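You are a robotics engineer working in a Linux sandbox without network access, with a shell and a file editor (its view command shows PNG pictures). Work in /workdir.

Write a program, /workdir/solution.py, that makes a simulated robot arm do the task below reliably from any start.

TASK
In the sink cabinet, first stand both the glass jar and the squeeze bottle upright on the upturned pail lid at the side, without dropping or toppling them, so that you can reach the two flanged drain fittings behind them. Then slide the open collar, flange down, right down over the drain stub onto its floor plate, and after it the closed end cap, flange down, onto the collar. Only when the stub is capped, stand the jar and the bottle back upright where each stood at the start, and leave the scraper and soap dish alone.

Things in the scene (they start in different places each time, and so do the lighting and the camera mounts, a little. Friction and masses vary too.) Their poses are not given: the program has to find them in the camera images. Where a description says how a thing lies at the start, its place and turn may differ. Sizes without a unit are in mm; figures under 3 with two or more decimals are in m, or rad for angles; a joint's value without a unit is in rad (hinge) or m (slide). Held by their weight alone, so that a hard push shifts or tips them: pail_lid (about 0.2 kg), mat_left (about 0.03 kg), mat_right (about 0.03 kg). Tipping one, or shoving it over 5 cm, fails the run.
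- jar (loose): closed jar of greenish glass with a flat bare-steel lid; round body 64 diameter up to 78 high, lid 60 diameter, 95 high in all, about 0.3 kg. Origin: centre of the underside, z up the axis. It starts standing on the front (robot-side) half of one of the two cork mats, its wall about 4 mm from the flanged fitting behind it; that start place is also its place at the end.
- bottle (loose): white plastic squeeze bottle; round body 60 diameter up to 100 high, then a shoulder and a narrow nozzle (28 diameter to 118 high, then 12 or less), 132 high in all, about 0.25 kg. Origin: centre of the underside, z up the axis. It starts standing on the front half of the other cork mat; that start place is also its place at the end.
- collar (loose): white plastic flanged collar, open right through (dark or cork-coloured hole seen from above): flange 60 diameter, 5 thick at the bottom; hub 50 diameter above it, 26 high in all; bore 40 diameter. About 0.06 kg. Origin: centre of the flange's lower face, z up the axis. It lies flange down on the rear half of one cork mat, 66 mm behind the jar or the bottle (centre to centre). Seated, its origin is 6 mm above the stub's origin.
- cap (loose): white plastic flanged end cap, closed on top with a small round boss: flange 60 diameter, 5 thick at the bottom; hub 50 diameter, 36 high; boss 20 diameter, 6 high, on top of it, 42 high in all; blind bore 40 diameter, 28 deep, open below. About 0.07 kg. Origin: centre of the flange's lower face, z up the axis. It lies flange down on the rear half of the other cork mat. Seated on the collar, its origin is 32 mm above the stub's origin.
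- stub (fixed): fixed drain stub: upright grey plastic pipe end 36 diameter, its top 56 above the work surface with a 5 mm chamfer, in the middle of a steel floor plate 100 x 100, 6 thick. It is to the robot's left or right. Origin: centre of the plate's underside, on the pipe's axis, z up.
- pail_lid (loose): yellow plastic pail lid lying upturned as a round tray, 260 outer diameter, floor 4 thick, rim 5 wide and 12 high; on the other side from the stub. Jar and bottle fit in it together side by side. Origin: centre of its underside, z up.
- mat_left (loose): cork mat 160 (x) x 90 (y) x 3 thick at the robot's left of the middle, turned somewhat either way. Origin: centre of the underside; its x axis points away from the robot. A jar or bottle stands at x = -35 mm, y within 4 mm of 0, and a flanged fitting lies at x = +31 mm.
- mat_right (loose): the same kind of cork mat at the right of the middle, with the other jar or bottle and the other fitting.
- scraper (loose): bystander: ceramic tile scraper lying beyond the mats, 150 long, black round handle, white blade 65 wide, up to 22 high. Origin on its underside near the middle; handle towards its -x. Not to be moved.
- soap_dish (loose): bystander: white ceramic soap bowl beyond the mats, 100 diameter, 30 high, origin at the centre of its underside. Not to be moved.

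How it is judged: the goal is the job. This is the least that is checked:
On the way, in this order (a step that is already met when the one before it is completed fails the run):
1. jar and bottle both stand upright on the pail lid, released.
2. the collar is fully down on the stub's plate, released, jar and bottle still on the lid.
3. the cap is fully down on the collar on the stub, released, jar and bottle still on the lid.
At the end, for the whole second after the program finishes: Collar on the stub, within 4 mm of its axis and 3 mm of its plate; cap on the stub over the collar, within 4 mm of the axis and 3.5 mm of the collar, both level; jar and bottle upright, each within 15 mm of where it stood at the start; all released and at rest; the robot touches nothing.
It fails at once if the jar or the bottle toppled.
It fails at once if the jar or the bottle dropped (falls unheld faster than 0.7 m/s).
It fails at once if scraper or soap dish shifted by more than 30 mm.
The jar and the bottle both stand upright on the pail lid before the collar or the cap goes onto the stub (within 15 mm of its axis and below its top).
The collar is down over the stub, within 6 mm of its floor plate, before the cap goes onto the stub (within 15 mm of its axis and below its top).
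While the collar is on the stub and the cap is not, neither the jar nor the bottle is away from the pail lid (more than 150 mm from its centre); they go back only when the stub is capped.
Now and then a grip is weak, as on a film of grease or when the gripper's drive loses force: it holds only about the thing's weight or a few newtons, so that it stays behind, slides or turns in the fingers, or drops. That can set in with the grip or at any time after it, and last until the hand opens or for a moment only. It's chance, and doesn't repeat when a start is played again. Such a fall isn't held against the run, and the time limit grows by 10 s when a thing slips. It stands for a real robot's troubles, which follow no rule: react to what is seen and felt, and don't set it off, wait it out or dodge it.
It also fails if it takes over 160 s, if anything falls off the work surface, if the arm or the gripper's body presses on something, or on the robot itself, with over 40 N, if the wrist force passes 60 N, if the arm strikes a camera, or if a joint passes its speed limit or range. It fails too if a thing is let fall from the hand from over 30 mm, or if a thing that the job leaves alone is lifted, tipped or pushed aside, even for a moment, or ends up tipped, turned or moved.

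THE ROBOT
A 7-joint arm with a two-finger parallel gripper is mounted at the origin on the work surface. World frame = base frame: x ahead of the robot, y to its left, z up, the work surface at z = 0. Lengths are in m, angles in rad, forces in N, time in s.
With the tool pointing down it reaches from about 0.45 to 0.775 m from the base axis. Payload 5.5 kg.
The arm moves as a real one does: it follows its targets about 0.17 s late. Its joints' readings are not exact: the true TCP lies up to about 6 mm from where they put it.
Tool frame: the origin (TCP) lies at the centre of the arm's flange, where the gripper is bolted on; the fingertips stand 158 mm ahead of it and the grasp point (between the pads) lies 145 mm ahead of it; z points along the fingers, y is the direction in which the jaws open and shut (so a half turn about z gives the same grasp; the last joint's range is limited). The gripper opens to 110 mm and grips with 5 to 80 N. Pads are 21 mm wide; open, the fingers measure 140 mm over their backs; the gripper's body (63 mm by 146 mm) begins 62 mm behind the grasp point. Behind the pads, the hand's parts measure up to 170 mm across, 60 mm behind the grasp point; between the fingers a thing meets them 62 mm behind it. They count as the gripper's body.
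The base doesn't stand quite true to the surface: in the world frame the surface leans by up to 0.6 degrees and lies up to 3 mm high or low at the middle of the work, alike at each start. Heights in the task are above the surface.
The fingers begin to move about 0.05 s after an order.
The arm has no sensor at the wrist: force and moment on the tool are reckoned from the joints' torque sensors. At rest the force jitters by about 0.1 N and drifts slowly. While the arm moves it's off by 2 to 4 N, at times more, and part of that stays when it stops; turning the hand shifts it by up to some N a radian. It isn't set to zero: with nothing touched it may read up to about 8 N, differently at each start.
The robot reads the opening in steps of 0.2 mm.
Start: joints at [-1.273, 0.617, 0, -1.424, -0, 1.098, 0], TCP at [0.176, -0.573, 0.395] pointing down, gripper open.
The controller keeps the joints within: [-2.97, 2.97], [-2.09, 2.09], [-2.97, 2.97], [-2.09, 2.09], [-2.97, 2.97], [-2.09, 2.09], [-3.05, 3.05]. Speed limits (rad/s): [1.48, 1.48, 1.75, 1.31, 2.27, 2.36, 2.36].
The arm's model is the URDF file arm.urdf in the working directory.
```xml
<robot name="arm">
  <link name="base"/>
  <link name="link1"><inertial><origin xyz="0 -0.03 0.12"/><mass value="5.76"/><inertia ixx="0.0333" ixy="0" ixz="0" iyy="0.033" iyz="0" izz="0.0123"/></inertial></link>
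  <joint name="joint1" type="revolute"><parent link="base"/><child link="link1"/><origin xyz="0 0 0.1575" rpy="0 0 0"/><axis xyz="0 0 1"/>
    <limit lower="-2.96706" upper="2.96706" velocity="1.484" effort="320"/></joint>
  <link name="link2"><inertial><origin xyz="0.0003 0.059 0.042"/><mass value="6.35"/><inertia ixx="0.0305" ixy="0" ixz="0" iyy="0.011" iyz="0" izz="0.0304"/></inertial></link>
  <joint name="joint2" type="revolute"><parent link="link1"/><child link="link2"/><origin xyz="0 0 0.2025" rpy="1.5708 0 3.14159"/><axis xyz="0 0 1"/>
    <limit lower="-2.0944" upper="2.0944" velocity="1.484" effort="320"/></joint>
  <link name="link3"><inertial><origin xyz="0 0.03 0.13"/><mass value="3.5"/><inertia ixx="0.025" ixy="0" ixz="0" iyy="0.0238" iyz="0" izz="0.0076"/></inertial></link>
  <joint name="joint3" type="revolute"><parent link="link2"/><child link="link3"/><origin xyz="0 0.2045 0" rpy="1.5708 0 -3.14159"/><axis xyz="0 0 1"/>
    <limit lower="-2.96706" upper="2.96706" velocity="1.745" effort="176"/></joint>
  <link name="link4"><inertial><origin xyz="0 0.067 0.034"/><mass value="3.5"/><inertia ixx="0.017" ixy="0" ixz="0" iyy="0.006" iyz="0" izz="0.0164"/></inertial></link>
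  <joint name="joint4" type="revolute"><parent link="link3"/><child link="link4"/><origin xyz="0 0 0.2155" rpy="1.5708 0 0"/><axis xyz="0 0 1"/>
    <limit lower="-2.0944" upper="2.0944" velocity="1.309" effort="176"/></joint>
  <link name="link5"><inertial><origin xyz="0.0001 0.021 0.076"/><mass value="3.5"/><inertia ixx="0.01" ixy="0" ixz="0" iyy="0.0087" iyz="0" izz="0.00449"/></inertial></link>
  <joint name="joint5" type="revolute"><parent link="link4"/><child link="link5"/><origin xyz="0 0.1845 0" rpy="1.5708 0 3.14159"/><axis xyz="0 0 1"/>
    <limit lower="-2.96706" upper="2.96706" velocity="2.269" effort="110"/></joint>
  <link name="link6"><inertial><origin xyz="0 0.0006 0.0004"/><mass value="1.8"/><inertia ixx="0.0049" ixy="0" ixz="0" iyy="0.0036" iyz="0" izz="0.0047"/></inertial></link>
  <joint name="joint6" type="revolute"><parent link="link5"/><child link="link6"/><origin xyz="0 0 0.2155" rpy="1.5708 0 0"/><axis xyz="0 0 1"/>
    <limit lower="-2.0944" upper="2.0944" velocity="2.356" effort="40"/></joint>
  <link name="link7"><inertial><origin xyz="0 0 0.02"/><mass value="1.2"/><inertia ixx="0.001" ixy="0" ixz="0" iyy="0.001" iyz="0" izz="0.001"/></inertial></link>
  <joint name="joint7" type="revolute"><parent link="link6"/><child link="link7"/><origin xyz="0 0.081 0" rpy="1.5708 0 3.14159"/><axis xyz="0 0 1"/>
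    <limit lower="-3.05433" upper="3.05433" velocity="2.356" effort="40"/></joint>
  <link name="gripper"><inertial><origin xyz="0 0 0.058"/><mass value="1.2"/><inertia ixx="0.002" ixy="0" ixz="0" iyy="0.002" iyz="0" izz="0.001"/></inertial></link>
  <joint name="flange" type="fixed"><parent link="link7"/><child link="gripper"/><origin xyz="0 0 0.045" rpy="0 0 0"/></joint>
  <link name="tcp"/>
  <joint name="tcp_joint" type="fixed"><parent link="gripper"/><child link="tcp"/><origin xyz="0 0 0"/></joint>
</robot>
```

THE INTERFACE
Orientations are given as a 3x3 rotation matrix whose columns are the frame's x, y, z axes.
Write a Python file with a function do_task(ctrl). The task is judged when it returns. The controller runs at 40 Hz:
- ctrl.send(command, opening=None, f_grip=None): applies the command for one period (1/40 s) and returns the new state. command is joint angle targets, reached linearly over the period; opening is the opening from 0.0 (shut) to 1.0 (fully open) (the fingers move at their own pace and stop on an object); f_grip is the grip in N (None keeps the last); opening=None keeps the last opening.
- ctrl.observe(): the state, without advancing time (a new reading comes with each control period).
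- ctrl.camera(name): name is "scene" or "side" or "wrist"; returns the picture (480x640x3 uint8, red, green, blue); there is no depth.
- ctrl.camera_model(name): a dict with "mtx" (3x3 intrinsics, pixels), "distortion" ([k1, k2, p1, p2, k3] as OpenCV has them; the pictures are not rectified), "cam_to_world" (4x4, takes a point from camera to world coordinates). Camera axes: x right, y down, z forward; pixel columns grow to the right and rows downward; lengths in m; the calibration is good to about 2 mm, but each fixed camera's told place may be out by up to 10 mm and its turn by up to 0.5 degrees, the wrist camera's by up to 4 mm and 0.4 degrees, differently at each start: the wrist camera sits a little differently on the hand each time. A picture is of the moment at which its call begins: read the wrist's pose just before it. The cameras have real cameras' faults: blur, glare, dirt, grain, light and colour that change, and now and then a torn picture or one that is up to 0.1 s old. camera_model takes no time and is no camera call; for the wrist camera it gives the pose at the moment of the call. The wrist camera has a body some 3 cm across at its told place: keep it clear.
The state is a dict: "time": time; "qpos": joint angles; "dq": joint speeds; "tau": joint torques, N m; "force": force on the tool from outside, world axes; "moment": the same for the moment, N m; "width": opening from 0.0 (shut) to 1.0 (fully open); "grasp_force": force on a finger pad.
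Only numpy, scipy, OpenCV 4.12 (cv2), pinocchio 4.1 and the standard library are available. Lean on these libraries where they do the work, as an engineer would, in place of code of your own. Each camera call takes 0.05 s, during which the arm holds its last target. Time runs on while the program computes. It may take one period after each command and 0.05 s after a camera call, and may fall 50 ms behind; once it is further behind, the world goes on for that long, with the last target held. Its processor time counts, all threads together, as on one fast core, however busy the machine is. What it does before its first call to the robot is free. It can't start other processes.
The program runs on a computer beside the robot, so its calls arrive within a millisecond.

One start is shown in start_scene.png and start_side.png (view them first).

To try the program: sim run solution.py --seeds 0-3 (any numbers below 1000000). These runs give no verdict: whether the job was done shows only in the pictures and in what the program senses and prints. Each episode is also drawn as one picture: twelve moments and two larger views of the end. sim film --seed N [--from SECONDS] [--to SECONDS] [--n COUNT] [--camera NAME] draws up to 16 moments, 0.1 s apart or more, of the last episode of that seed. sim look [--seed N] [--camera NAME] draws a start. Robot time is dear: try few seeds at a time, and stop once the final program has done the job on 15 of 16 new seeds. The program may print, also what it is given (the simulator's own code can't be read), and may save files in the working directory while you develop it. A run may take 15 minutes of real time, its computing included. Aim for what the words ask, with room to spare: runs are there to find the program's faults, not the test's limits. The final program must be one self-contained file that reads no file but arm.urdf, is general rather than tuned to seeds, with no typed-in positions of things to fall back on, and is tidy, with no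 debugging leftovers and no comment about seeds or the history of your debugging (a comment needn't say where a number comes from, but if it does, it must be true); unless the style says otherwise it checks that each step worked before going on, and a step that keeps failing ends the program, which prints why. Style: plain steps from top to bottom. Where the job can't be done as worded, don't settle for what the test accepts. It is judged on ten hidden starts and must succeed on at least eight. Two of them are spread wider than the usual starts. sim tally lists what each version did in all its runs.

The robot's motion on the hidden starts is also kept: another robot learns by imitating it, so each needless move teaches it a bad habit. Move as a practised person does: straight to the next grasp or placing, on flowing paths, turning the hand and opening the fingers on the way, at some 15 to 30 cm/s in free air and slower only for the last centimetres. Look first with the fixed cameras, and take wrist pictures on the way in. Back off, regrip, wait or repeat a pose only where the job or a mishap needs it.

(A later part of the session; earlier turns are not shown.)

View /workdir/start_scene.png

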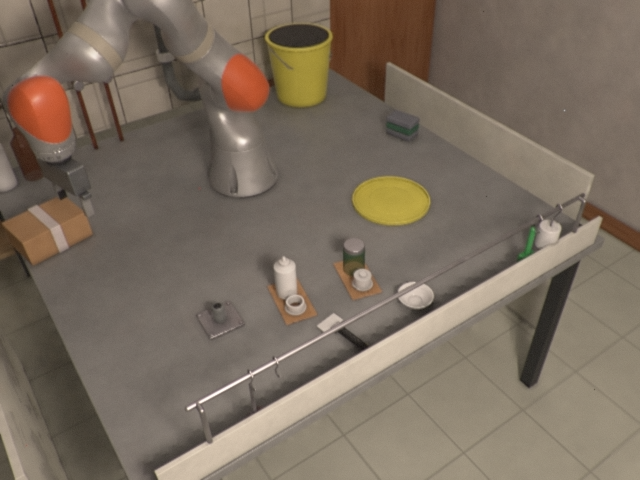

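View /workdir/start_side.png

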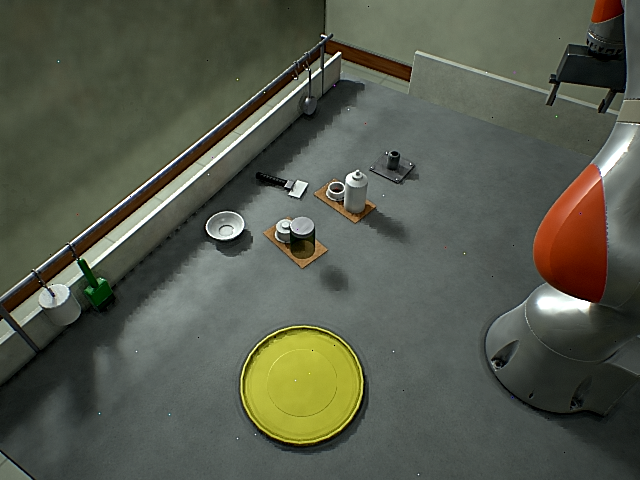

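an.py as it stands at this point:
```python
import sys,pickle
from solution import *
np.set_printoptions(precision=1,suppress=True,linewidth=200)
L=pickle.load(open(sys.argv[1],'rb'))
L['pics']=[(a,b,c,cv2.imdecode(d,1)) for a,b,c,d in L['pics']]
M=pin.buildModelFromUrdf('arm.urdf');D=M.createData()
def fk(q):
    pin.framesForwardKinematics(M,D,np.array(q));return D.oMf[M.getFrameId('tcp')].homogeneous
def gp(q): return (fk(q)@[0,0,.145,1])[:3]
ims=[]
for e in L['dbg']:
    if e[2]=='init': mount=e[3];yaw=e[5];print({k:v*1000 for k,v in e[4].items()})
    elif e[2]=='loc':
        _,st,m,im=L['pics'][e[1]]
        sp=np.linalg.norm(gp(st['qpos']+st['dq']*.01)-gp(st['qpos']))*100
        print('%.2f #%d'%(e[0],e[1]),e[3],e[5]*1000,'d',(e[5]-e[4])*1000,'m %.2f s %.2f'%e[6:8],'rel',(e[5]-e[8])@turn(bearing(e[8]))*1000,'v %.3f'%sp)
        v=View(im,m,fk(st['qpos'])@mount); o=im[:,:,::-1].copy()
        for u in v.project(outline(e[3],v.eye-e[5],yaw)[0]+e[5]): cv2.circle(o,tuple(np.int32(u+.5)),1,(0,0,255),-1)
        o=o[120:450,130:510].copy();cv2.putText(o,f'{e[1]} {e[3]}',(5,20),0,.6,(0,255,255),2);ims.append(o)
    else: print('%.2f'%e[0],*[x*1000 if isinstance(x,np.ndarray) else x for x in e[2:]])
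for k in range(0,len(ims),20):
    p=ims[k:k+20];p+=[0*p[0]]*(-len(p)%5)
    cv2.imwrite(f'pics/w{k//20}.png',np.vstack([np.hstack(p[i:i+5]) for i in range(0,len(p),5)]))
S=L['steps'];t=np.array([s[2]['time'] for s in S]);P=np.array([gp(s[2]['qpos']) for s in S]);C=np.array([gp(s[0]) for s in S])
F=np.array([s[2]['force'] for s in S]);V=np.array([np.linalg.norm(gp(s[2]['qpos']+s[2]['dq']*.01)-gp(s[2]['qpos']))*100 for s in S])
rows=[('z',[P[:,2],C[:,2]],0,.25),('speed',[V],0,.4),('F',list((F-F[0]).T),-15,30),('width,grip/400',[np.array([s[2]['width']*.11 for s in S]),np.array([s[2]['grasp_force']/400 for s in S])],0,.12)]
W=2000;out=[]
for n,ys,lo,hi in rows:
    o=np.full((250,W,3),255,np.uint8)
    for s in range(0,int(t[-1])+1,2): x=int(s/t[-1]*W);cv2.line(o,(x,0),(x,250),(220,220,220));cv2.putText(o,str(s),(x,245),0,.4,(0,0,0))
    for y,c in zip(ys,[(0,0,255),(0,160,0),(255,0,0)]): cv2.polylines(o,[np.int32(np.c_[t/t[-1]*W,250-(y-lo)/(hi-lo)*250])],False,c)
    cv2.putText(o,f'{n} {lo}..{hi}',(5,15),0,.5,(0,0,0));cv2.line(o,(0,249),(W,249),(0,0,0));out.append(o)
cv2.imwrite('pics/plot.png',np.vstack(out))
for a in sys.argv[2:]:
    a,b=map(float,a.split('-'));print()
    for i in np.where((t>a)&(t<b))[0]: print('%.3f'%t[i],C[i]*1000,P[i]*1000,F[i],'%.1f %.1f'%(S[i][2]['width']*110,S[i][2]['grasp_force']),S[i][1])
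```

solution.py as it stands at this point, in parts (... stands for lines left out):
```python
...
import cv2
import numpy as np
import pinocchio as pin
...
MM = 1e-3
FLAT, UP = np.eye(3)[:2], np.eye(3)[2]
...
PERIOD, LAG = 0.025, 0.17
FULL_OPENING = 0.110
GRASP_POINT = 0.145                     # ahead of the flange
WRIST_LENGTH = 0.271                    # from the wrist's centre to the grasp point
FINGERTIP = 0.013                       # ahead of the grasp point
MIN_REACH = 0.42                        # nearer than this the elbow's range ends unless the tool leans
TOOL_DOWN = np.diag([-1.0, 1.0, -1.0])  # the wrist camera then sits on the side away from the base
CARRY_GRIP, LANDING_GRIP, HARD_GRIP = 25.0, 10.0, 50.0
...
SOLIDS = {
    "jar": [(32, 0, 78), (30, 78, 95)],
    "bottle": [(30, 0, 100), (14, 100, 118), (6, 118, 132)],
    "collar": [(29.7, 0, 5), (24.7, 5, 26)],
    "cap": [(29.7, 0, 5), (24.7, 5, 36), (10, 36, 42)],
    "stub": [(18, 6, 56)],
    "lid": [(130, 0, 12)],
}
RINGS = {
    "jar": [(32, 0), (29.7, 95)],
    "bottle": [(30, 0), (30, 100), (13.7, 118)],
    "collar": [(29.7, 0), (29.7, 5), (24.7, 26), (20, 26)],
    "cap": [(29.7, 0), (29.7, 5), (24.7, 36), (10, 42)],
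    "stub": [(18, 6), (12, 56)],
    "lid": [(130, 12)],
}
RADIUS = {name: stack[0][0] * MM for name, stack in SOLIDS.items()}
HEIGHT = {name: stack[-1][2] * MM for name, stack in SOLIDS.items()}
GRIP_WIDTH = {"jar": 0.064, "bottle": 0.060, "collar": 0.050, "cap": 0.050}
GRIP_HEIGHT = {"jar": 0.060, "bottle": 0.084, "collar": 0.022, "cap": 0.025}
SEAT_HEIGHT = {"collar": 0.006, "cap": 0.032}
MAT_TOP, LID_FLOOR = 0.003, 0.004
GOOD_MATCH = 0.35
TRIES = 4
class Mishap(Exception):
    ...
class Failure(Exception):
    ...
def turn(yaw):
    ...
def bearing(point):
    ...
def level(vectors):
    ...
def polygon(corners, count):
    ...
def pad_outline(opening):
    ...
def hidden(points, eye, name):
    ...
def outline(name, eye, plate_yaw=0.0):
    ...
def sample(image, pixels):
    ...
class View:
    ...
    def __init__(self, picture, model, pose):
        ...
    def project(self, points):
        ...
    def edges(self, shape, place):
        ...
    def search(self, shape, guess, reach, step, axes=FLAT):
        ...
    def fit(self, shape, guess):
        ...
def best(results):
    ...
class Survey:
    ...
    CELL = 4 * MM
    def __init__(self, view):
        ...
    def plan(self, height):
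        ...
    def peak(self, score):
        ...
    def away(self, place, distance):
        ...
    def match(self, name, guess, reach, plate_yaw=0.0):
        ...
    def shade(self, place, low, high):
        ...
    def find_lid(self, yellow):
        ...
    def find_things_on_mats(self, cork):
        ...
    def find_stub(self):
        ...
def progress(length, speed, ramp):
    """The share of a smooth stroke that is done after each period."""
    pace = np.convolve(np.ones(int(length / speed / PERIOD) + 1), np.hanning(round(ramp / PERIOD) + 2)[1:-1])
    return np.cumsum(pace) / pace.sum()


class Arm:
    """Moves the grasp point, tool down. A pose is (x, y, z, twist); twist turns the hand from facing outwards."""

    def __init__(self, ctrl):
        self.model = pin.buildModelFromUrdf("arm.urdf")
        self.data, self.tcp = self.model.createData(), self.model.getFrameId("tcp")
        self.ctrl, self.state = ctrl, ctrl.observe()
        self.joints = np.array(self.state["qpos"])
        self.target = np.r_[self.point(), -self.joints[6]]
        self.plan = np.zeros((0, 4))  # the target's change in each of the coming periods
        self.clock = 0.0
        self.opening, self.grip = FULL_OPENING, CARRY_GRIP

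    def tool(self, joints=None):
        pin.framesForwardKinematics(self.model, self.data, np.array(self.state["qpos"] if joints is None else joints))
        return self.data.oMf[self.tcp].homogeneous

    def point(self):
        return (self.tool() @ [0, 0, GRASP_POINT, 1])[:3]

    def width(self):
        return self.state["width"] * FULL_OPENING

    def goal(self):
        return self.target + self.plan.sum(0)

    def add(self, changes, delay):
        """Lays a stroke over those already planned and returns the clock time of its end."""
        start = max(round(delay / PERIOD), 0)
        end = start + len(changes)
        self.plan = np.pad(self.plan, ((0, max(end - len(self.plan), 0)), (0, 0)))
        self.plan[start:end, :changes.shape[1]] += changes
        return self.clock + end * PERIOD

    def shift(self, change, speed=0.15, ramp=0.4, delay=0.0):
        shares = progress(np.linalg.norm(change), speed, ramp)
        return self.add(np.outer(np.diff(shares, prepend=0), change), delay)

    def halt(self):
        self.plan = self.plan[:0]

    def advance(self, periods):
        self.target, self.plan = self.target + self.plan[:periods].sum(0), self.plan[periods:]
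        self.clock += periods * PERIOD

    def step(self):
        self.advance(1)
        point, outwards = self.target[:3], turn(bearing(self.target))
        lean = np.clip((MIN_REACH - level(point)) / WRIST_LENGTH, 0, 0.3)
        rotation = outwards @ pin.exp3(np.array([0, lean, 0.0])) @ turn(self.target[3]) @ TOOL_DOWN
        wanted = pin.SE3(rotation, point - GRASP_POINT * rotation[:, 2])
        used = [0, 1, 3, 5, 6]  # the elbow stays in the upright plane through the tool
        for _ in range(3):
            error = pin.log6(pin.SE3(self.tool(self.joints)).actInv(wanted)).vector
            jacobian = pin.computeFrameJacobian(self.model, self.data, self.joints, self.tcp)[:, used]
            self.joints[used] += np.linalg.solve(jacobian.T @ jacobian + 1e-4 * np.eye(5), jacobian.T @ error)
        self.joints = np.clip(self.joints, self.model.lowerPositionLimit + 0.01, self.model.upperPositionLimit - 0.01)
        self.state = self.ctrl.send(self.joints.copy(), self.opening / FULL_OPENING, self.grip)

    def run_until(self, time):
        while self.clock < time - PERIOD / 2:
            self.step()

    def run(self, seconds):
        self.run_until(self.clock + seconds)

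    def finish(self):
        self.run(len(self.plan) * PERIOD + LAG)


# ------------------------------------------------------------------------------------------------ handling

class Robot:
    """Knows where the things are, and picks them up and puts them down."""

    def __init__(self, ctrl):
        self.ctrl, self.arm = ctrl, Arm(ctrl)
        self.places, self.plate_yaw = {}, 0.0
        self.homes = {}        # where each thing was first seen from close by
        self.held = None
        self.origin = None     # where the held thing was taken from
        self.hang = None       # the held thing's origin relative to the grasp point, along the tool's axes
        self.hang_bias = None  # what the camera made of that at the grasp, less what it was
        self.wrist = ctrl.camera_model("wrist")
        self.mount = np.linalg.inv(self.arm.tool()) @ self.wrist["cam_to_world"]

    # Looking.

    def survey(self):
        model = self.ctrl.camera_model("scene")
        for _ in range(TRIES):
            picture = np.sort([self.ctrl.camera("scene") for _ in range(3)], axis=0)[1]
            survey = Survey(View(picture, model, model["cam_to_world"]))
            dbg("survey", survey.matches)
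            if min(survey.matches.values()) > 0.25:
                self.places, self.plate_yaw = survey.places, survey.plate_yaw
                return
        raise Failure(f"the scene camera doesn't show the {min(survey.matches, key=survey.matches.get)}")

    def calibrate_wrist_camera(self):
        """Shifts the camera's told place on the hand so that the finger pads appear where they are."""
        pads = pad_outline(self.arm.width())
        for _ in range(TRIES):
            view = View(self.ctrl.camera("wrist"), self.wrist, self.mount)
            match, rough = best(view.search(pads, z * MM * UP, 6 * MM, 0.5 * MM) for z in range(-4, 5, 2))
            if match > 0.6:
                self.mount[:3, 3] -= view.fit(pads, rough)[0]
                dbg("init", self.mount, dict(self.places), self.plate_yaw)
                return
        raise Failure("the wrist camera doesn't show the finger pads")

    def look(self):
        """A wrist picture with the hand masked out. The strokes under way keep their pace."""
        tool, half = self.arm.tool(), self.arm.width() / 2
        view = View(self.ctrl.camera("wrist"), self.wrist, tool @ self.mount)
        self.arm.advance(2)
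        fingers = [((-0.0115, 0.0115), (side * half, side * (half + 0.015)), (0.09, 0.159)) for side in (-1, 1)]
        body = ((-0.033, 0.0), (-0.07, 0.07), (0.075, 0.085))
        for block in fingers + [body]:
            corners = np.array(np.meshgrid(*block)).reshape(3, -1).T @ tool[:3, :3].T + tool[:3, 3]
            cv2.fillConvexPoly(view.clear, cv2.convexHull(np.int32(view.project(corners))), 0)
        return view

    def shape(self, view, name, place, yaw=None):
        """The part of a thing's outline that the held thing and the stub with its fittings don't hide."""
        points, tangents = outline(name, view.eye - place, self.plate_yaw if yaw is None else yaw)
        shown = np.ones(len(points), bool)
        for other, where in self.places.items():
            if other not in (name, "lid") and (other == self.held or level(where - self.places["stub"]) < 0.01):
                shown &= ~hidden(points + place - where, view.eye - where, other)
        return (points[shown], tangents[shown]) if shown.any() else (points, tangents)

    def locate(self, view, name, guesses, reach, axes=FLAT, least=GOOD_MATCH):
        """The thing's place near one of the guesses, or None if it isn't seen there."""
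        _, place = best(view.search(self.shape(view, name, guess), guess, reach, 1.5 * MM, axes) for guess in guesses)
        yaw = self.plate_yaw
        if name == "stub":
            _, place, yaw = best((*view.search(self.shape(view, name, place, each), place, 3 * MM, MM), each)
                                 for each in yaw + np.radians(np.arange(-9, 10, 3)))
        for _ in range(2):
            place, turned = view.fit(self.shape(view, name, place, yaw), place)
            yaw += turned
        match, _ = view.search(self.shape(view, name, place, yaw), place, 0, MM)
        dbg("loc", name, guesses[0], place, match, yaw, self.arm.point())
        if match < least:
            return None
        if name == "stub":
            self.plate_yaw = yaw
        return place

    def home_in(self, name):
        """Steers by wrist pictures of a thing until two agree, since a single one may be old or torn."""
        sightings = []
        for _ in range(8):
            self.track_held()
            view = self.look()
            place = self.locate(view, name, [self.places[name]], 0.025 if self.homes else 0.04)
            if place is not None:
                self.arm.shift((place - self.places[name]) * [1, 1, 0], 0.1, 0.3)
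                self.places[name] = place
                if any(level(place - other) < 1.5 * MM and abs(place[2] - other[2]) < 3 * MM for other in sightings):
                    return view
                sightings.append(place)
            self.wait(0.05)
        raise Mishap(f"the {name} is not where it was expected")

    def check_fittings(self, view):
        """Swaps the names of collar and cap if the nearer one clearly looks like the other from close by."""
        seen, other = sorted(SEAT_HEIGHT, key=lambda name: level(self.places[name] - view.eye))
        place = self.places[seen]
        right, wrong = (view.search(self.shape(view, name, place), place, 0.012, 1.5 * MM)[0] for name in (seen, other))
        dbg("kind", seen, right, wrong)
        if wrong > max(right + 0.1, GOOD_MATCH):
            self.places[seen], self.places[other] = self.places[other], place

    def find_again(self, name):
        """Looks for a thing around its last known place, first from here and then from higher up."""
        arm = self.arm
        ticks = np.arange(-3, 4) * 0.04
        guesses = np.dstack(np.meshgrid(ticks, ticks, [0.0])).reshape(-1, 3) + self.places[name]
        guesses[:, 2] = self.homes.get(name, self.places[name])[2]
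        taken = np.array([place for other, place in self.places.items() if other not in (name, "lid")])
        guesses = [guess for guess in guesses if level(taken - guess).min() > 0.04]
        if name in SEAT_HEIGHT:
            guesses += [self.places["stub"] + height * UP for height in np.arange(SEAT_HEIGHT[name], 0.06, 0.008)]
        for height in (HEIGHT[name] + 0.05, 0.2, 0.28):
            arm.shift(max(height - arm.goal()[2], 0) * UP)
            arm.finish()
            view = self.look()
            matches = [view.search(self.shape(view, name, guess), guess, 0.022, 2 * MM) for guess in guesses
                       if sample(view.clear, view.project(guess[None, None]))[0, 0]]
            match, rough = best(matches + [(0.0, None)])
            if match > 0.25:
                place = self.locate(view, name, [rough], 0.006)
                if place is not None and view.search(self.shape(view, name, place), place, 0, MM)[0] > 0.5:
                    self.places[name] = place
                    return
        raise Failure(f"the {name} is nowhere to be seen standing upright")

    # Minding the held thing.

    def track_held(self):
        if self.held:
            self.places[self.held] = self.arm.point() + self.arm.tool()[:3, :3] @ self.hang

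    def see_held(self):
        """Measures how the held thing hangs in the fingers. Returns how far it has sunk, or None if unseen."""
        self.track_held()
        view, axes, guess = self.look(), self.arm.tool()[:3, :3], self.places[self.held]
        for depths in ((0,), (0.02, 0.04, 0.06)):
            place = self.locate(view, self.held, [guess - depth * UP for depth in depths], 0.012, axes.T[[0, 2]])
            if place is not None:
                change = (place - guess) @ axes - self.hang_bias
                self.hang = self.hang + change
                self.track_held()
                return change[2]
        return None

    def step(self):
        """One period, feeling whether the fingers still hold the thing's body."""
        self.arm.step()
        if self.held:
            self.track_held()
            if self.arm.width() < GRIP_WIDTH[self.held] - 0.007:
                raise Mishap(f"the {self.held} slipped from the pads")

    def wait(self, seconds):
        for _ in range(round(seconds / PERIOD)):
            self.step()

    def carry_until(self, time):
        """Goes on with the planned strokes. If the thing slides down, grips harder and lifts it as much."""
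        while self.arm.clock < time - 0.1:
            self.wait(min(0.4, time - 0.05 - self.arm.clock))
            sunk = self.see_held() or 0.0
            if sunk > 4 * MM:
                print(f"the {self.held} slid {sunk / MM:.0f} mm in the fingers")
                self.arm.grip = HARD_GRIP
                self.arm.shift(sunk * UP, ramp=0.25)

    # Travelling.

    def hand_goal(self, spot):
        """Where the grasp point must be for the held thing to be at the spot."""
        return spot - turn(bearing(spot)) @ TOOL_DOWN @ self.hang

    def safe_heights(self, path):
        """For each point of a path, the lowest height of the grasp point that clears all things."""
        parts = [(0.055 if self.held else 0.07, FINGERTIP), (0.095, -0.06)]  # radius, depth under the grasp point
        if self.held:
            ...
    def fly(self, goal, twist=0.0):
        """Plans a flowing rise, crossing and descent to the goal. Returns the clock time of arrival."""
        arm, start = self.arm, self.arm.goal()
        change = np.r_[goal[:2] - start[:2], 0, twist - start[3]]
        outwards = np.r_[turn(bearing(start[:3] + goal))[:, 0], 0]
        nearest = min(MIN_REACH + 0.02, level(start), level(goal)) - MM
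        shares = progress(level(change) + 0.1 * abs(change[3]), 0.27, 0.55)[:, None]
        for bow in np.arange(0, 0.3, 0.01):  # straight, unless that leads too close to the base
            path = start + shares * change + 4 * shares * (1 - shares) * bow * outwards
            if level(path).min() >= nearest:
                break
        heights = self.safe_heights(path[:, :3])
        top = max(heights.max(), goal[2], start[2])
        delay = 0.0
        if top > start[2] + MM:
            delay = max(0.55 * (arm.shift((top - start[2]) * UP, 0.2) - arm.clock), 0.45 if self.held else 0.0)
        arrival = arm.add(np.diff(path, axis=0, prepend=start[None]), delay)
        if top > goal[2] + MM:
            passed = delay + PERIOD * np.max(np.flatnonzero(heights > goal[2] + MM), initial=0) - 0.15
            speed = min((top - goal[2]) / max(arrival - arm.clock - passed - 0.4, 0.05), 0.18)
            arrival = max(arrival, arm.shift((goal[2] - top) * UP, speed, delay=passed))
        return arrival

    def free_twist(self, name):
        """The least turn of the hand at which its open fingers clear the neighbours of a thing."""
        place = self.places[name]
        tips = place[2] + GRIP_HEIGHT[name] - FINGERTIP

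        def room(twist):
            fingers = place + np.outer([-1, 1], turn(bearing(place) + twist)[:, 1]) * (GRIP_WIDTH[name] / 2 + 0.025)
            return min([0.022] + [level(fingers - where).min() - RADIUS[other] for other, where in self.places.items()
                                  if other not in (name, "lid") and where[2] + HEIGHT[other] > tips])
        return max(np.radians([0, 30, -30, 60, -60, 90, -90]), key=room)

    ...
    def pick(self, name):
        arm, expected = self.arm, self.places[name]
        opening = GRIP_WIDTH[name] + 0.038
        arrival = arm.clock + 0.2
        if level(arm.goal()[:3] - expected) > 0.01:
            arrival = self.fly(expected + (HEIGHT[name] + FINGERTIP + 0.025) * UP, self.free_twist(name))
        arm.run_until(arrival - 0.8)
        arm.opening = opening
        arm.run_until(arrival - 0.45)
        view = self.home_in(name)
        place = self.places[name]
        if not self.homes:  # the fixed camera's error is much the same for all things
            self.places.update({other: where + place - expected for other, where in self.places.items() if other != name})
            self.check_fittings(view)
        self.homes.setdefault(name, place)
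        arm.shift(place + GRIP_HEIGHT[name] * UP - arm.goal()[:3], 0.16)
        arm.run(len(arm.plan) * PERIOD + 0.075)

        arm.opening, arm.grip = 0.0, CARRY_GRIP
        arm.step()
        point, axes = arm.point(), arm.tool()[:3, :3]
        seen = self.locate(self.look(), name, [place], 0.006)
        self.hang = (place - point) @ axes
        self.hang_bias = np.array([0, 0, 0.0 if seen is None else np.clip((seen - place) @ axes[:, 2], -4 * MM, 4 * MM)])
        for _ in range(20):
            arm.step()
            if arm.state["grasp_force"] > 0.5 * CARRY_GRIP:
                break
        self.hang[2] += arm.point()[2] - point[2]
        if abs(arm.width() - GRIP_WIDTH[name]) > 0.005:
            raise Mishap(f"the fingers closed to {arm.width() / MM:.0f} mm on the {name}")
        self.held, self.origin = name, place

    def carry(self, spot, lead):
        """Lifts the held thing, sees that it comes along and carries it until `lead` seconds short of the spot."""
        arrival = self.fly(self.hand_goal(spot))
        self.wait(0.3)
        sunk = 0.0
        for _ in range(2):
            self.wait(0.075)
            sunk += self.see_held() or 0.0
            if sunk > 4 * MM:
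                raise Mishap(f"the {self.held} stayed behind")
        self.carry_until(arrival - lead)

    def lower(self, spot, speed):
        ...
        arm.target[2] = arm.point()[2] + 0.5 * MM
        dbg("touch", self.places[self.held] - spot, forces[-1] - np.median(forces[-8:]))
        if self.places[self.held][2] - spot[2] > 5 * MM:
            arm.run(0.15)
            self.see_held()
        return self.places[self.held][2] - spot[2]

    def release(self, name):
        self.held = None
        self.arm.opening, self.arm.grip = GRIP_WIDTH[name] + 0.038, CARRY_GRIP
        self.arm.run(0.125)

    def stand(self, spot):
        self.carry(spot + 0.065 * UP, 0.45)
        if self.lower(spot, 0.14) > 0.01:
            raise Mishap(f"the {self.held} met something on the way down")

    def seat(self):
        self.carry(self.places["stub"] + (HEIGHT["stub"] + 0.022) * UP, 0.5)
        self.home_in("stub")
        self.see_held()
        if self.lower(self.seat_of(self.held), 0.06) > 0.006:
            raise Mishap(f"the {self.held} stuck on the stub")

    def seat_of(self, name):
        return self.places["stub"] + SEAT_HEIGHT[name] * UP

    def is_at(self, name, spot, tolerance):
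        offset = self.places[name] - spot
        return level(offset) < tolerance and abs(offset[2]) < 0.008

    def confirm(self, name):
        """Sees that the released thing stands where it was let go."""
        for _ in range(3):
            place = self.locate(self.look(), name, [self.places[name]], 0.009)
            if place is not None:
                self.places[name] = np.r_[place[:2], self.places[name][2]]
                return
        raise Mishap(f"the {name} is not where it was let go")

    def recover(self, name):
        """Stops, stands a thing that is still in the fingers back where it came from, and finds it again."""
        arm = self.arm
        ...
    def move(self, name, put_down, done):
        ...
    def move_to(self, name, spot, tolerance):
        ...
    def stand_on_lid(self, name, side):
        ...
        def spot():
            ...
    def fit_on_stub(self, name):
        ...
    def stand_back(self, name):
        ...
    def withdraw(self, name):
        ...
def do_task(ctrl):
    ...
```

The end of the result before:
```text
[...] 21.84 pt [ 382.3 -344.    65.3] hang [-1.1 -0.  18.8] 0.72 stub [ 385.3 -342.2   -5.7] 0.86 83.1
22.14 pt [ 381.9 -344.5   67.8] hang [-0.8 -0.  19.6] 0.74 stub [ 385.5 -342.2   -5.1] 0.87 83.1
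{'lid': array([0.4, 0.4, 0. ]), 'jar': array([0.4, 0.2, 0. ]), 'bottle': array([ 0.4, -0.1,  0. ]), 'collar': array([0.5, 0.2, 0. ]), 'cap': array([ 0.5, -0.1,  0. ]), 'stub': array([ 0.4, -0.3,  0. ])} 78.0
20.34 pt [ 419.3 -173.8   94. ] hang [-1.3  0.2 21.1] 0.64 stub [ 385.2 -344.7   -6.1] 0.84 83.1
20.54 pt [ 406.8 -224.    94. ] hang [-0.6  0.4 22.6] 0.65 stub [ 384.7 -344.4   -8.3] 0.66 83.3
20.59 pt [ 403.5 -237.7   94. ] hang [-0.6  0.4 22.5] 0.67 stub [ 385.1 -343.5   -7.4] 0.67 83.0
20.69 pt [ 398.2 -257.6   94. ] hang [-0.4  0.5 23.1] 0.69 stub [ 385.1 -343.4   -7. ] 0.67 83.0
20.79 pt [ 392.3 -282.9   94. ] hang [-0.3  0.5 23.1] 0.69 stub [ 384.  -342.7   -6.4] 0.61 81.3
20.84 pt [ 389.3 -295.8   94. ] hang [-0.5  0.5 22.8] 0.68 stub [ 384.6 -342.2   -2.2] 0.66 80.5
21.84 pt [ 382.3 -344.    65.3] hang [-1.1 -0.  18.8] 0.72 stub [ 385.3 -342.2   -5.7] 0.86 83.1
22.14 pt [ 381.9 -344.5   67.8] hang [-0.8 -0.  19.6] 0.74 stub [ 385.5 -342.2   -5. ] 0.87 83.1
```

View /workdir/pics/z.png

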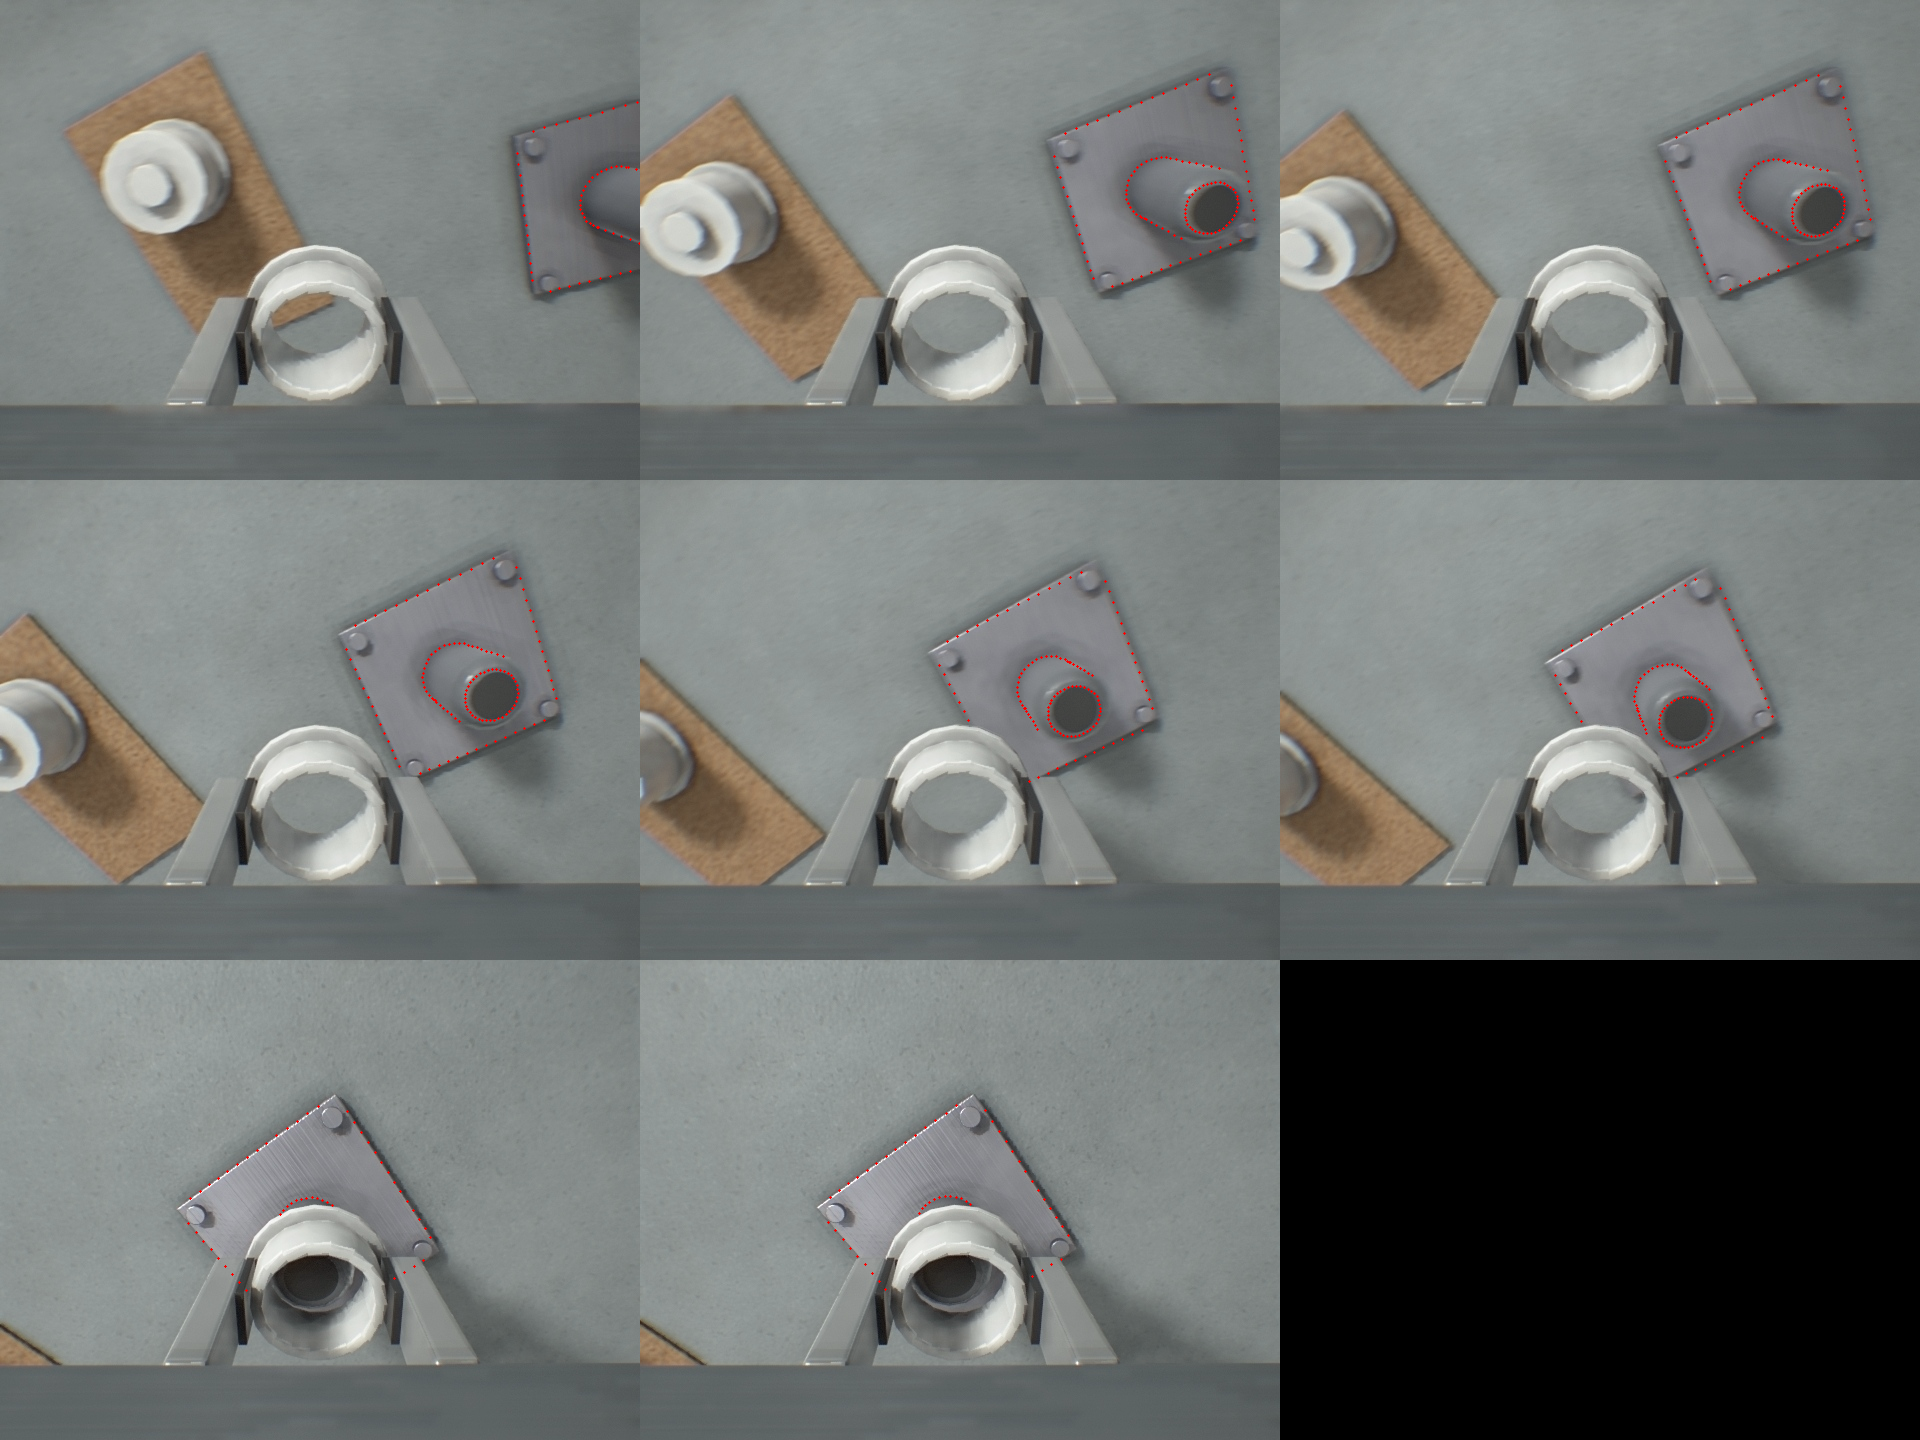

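```bash
cd /workdir; sed -i "s/(18, 6), (1[0-9.]*, 56)/(18, 6), (11, 56)/" solution.py; python - <<'E'
s=open('solution.py').read()
def rep(a,b):
    global s
    assert s.count(a)==1,(a,s.count(a)); s=s.replace(a,b)
def between(a,b,new):
    global s
    i=s.index(a);j=s.index(b,i);s=s[:i]+new+s[j:]
rep('''        """A wrist picture with the hand masked out. The strokes under way keep their pace."""
        tool,''','''        """A wrist picture with the hand masked out. The strokes under way keep their pace across the call."""
        self.arm.advance(1)
        self.arm.step()
        self.track_held()
        tool,''')
rep("        self.arm.advance(2)\n","        self.arm.advance(1)\n")
rep('''            self.track_held()
            view = self.look()
''','''            view = self.look()
''')
rep("            self.wait(0.05)\n        raise Mishap","            self.wait(PERIOD)\n        raise Mishap")
rep("def see_held(self):","def see_held(self, view):")
rep('''        self.track_held()
        view, axes, guess = self.look(), self.arm.tool()[:3, :3], self.places[self.held]''','''        axes, guess = self.arm.tool()[:3, :3], self.places[self.held]''')
rep("change = (place - guess) @ axes - self.hang_bias","change = (place - guess) @ axes - self.hang_bias * UP")
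rep("Returns how far it has sunk, or None if unseen.","Returns how far it has sunk since the last look.")
rep("                return change[2]\n        return None","                return change[2]\n        return 0.0")
between("    def carry_until","    # Travelling",'''    def carry_until(self, time):
        """Goes on with the planned strokes. If the thing slides down, grips harder and lifts it as much."""
        sunk = 0.0
        while self.arm.clock < time - 0.1:
            left = time - self.arm.clock
            self.wait(left / np.ceil(left / 0.7) - 0.075)
            sunk += self.see_held(self.look())
            if sunk > 5 * MM:
                print(f"the {self.held} slid {sunk / MM:.0f} mm in the fingers")
                self.arm.grip = HARD_GRIP
                self.arm.shift(sunk * UP, ramp=0.25)
                sunk = 0.0
        self.wait(time - self.arm.clock)

''')
between("        top = max(heights.max(), goal[2], start[2])","    def free_twist",'''        top = max(heights.max(), goal[2])
        rise, drop, delay = top - start[2], top - goal[2], 0.0
        if rise > MM:
            delay = max(0.55 * (arm.shift(rise * UP, 0.2) - arm.clock), 0.45 if self.held else 0.0)
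        arrival = arm.add(np.diff(path, axis=0, prepend=start[None]), delay)
        passed = delay + PERIOD * np.max(np.flatnonzero(heights > goal[2] + MM), initial=0) - 0.15
        if rise < -MM:
            level_off = passed if drop > MM else arrival - arm.clock - 0.4
            arrival = max(arrival, arm.shift(rise * UP, min(-rise / max(level_off, 0.05), 0.18)))
        if drop > MM:
            speed = min(drop / max(arrival - arm.clock - passed - 0.4, 0.05), 0.18)
            arrival = max(arrival, arm.shift(-drop * UP, speed, delay=passed))
        return arrival

''')
rep("0.27, 0.55)","0.26, 0.55)")
between("        arm.run(len(arm.plan) * PERIOD + 0.075)","    def release",'''        arm.run(len(arm.plan) * PERIOD + 0.1)

        arm.opening, arm.grip = 0.0, CARRY_GRIP
        seen = self.locate(self.look(), name, [place], 0.006)
        for _ in range(20):
            arm.step()
            if arm.state["grasp_force"] > 0.5 * CARRY_GRIP:
                break
        if abs(arm.width() - GRIP_WIDTH[name]) > 0.005:
            raise Mishap(f"the fingers closed to {arm.width() / MM:.0f} mm on the {name}")
        self.held, self.origin = name, place
        self.hang = (place - arm.point()) @ arm.tool()[:3, :3]
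        self.hang_bias = 0.0 if seen is None else np.clip(place[2] - seen[2], -4 * MM, 4 * MM)

    def carry(self, spot, lead):
        """Lifts the held thing, sees that it comes along and carries it until `lead` seconds short of the spot."""
        arm = self.arm
        arrival, sunk, weak = self.fly(self.hand_goal(spot)), 0.0, 0
        for period in range(18):
            if period in (13, 17):
                sunk += self.see_held(self.look())
            else:
                self.step()
            weak += arm.state["grasp_force"] < 0.2 * CARRY_GRIP
            if sunk > 4.5 * MM or weak > 4:
                raise Mishap(f"the grip on the {self.held} is too weak to lift it")
        self.carry_until(arrival - lead)

    def lower(self, spot, speed):
        """Lowers the held thing until it touches. Returns its height above the spot and the force it met."""
        arm = self.arm
        change = self.hand_goal(spot) - arm.goal()[:3]
        arm.shift(change * [1, 1, 0], 0.1, 0.25)
        quick = max(-change[2] - 6 * MM, 0)
        slow = arm.shift(-quick * UP, speed) - 0.25
        end = arm.shift((change[2] + quick - 8 * MM) * UP, 0.018, 0.2, slow - arm.clock) + LAG
        forces, push = [arm.state["force"]], np.zeros(3)
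        while arm.clock < end and push[2] < 5:
            if self.places[self.held][2] - spot[2] < 0.02 or self.held in SEAT_HEIGHT:
                arm.grip = LANDING_GRIP  # the pads then give way before the force grows large
            self.step()
            push = arm.state["force"] - np.median(forces[-12:], axis=0)
            forces.append(arm.state["force"])
        arm.halt()
        arm.target[2] = arm.point()[2] + 0.5 * MM
        dbg("touch", self.places[self.held] - spot, push / 1000)
        if self.places[self.held][2] - spot[2] > 5 * MM:  # early: blocked, or the thing hangs lower than known
            arm.run(0.1)
            self.see_held(self.look())
        return self.places[self.held][2] - spot[2], push

''')
between("    def release","    def seat_of",'''    def release(self, name):
        self.held = None
        self.arm.opening = GRIP_WIDTH[name] + 0.038
        self.arm.run(0.1)

    def stand(self, spot):
        self.carry(spot + 0.065 * UP, 0.45)
        if self.lower(spot, 0.14)[0] > 0.01:
            raise Mishap(f"the {self.held} met something on the way down")

    def seat(self):
        arm = self.arm
        self.carry(self.places["stub"] + (HEIGHT["stub"] + 0.024) * UP, 0.4)
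        self.home_in("stub")
        arm.shift(-0.008 * UP, 0.06)
        self.wait(0.05)
        for _ in range(TRIES):
            view = self.look()
            self.see_held(view)
            stub = self.locate(view, "stub", [self.places["stub"]], 3 * MM)
            if stub is not None and np.linalg.norm(stub - self.places["stub"]) < 3.5 * MM:
                self.places["stub"] = stub
            gap, push = self.lower(self.seat_of(self.held), 0.06)
            if gap < 0.006:
                return
            # Caught on the chamfer, which pushes towards the stub's axis.
            self.places["stub"] = self.places["stub"] + 2 * MM * push * [1, 1, 0] / max(level(push), 2.0)
            arm.shift(2 * MM * UP, ramp=0.1)
        raise Mishap(f"the {self.held} sticks on the stub")

''')
rep('''            self.see_held()
            try:''','''            self.see_held(self.look())
            try:''')
rep("self.hang_bias = None  # what the camera made of that at the grasp, less what it was","self.hang_bias = 0.0   # by how much the camera overrated that depth at the grasp")
open('solution.py','w').write(s)
a=open('an.py').read()
a=a.replace("v.eye-e[5],yaw)","v.eye-e[5],e[7])").replace("ims=[]\n","ims=[]\nimport glob,os\nfor f in glob.glob('pics/w?.png'): os.remove(f)\n",1)
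open('an.py','w').write(a)
E
cat > summ.py <<'E'
import sys,pickle
from solution import *
np.set_printoptions(precision=1,suppress=True,linewidth=220)
for f in sys.argv[1:]:
    L=pickle.load(open(f,'rb'));D=L['dbg'];S=L['steps'];print('==',f,'%.1f s'%S[-1][2]['time'])
    m={}
    for e in D:
        if e[2]=='loc': m.setdefault(e[3],[]).append(e[6])
    print(' match min/med',{k:'%.2f/%.2f'%(min(v),np.median(v)) for k,v in m.items()},[(e[3],round(e[4],2),round(e[5],2)) for e in D if e[2]=='kind'],'survey %.2f'%min(D[0][3].values()))
    print(' touch',' '.join('%.1f,%.1f/%.0fN'%(level(e[3])*1000,e[3][2]*1000,e[4][2]*1000) for e in D if e[2]=='touch'))
    for e in D:
        if e[2]=='mishap': print(' MISHAP %.2f'%e[0],e[3])
    w=[(s[2]['time'],s[2]['grasp_force']) for a,s in zip(S,S[1:]) if s[1]==0 and 0.045<s[2]['width']*.11<.066 and s[2]['grasp_force']<9 and a[2]['grasp_force']>0]
    if w: print(' weak',len(w),'%.2f-%.2f min %.1f'%(w[0][0],w[-1][0],min(x[1] for x in w)))
    dt=np.diff([s[2]['time'] for s in S]);print(' overruns',np.round(dt[(dt>.08)|((dt>.03)&(dt<.07))],3))
E
cat > go.sh <<'E'
cat solution.py hook.py $2 > dev.py; sim run dev.py --seeds $1 | tee out.txt | grep -v drawn; python summ.py $(grep -o 'logs/[0-9]*.pkl' out.txt)
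E
rm logs/2*.pkl logs/last.pkl; bash go.sh 4-7
```

```text
seed 4: ran (48.08 s, 0.12 s of it while the program computed)
  peaks (forces smoothed over 0.04 s; joint_speed as a share of its limit): {'wrist_N': 16.27, 'joint_speed': 0.47}
  printed:
    done: the stub is capped, and jar and bottle are back in their places
    logs/247422.pkl
seed 5: ran (49.45 s, 0.12 s of it while the program computed)
  peaks (forces smoothed over 0.04 s; joint_speed as a share of its limit): {'wrist_N': 23.32, 'joint_speed': 0.47}
  printed:
    done: the stub is capped, and jar and bottle are back in their places
    logs/167706.pkl
seed 6: ran (45.65 s, 0.12 s of it while the program computed)
  peaks (forces smoothed over 0.04 s; joint_speed as a share of its limit): {'wrist_N': 18.94, 'joint_speed': 0.47}
  printed:
    done: the stub is capped, and jar and bottle are back in their places
    logs/107633.pkl
seed 7: ran (45.03 s, 0.13 s of it while the program computed)
  peaks (forces smoothed over 0.04 s; joint_speed as a share of its limit): {'wrist_N': 16.46, 'joint_speed': 0.43}
  printed:
    done: the stub is capped, and jar and bottle are back in their places
    logs/17748.pkl
4 run
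== logs/247422.pkl 46.7 s
 match min/med {'jar': '0.79/0.87', 'bottle': '0.72/0.85', 'collar': '0.67/0.73', 'stub': '0.68/0.81', 'cap': '0.69/0.75'} [('collar', 0.92, 0.66)] survey 0.49
 touch 0.1,-3.2/12N 0.0,-0.5/16N 0.0,0.8/8N 0.0,6.1/10N 0.1,-1.4/14N 0.1,-3.6/23N
 weak 2 19.45-19.48 min 4.6
 overruns []
== logs/167706.pkl 48.0 s
 match min/med {'jar': '0.73/0.89', 'bottle': '0.76/0.88', 'collar': '0.71/0.77', 'stub': '0.74/0.79', 'cap': '0.65/0.81'} [('cap', 0.87, 0.5)] survey 0.61
 touch 0.1,-1.4/18N 0.1,1.5/19N 0.0,0.4/7N 0.1,3.2/16N 0.1,3.1/24N 0.1,-1.8/21N
 weak 57 21.00-22.40 min 7.4
 overruns []
== logs/107633.pkl 44.2 s
 match min/med {'jar': '0.61/0.84', 'bottle': '0.64/0.79', 'collar': '0.63/0.73', 'stub': '0.60/0.74', 'cap': '0.71/0.74'} [('cap', 0.8, 0.47)] survey 0.45
 touch 0.0,-1.0/16N 0.1,5.1/26N 0.0,-1.4/16N 0.0,3.7/15N 0.1,-4.5/14N 0.1,-0.1/6N
 overruns []
== logs/17748.pkl 43.6 s
 match min/med {'bottle': '0.73/0.83', 'jar': '0.65/0.87', 'collar': '0.67/0.77', 'stub': '0.69/0.77', 'cap': '0.71/0.73'} [('collar', 0.92, 0.68)] survey 0.49
 touch 0.1,-0.6/13N 0.1,-2.8/16N 0.0,2.2/14N 0.1,4.8/6N 0.1,-1.5/7N 0.1,-0.6/15N
 overruns []
```

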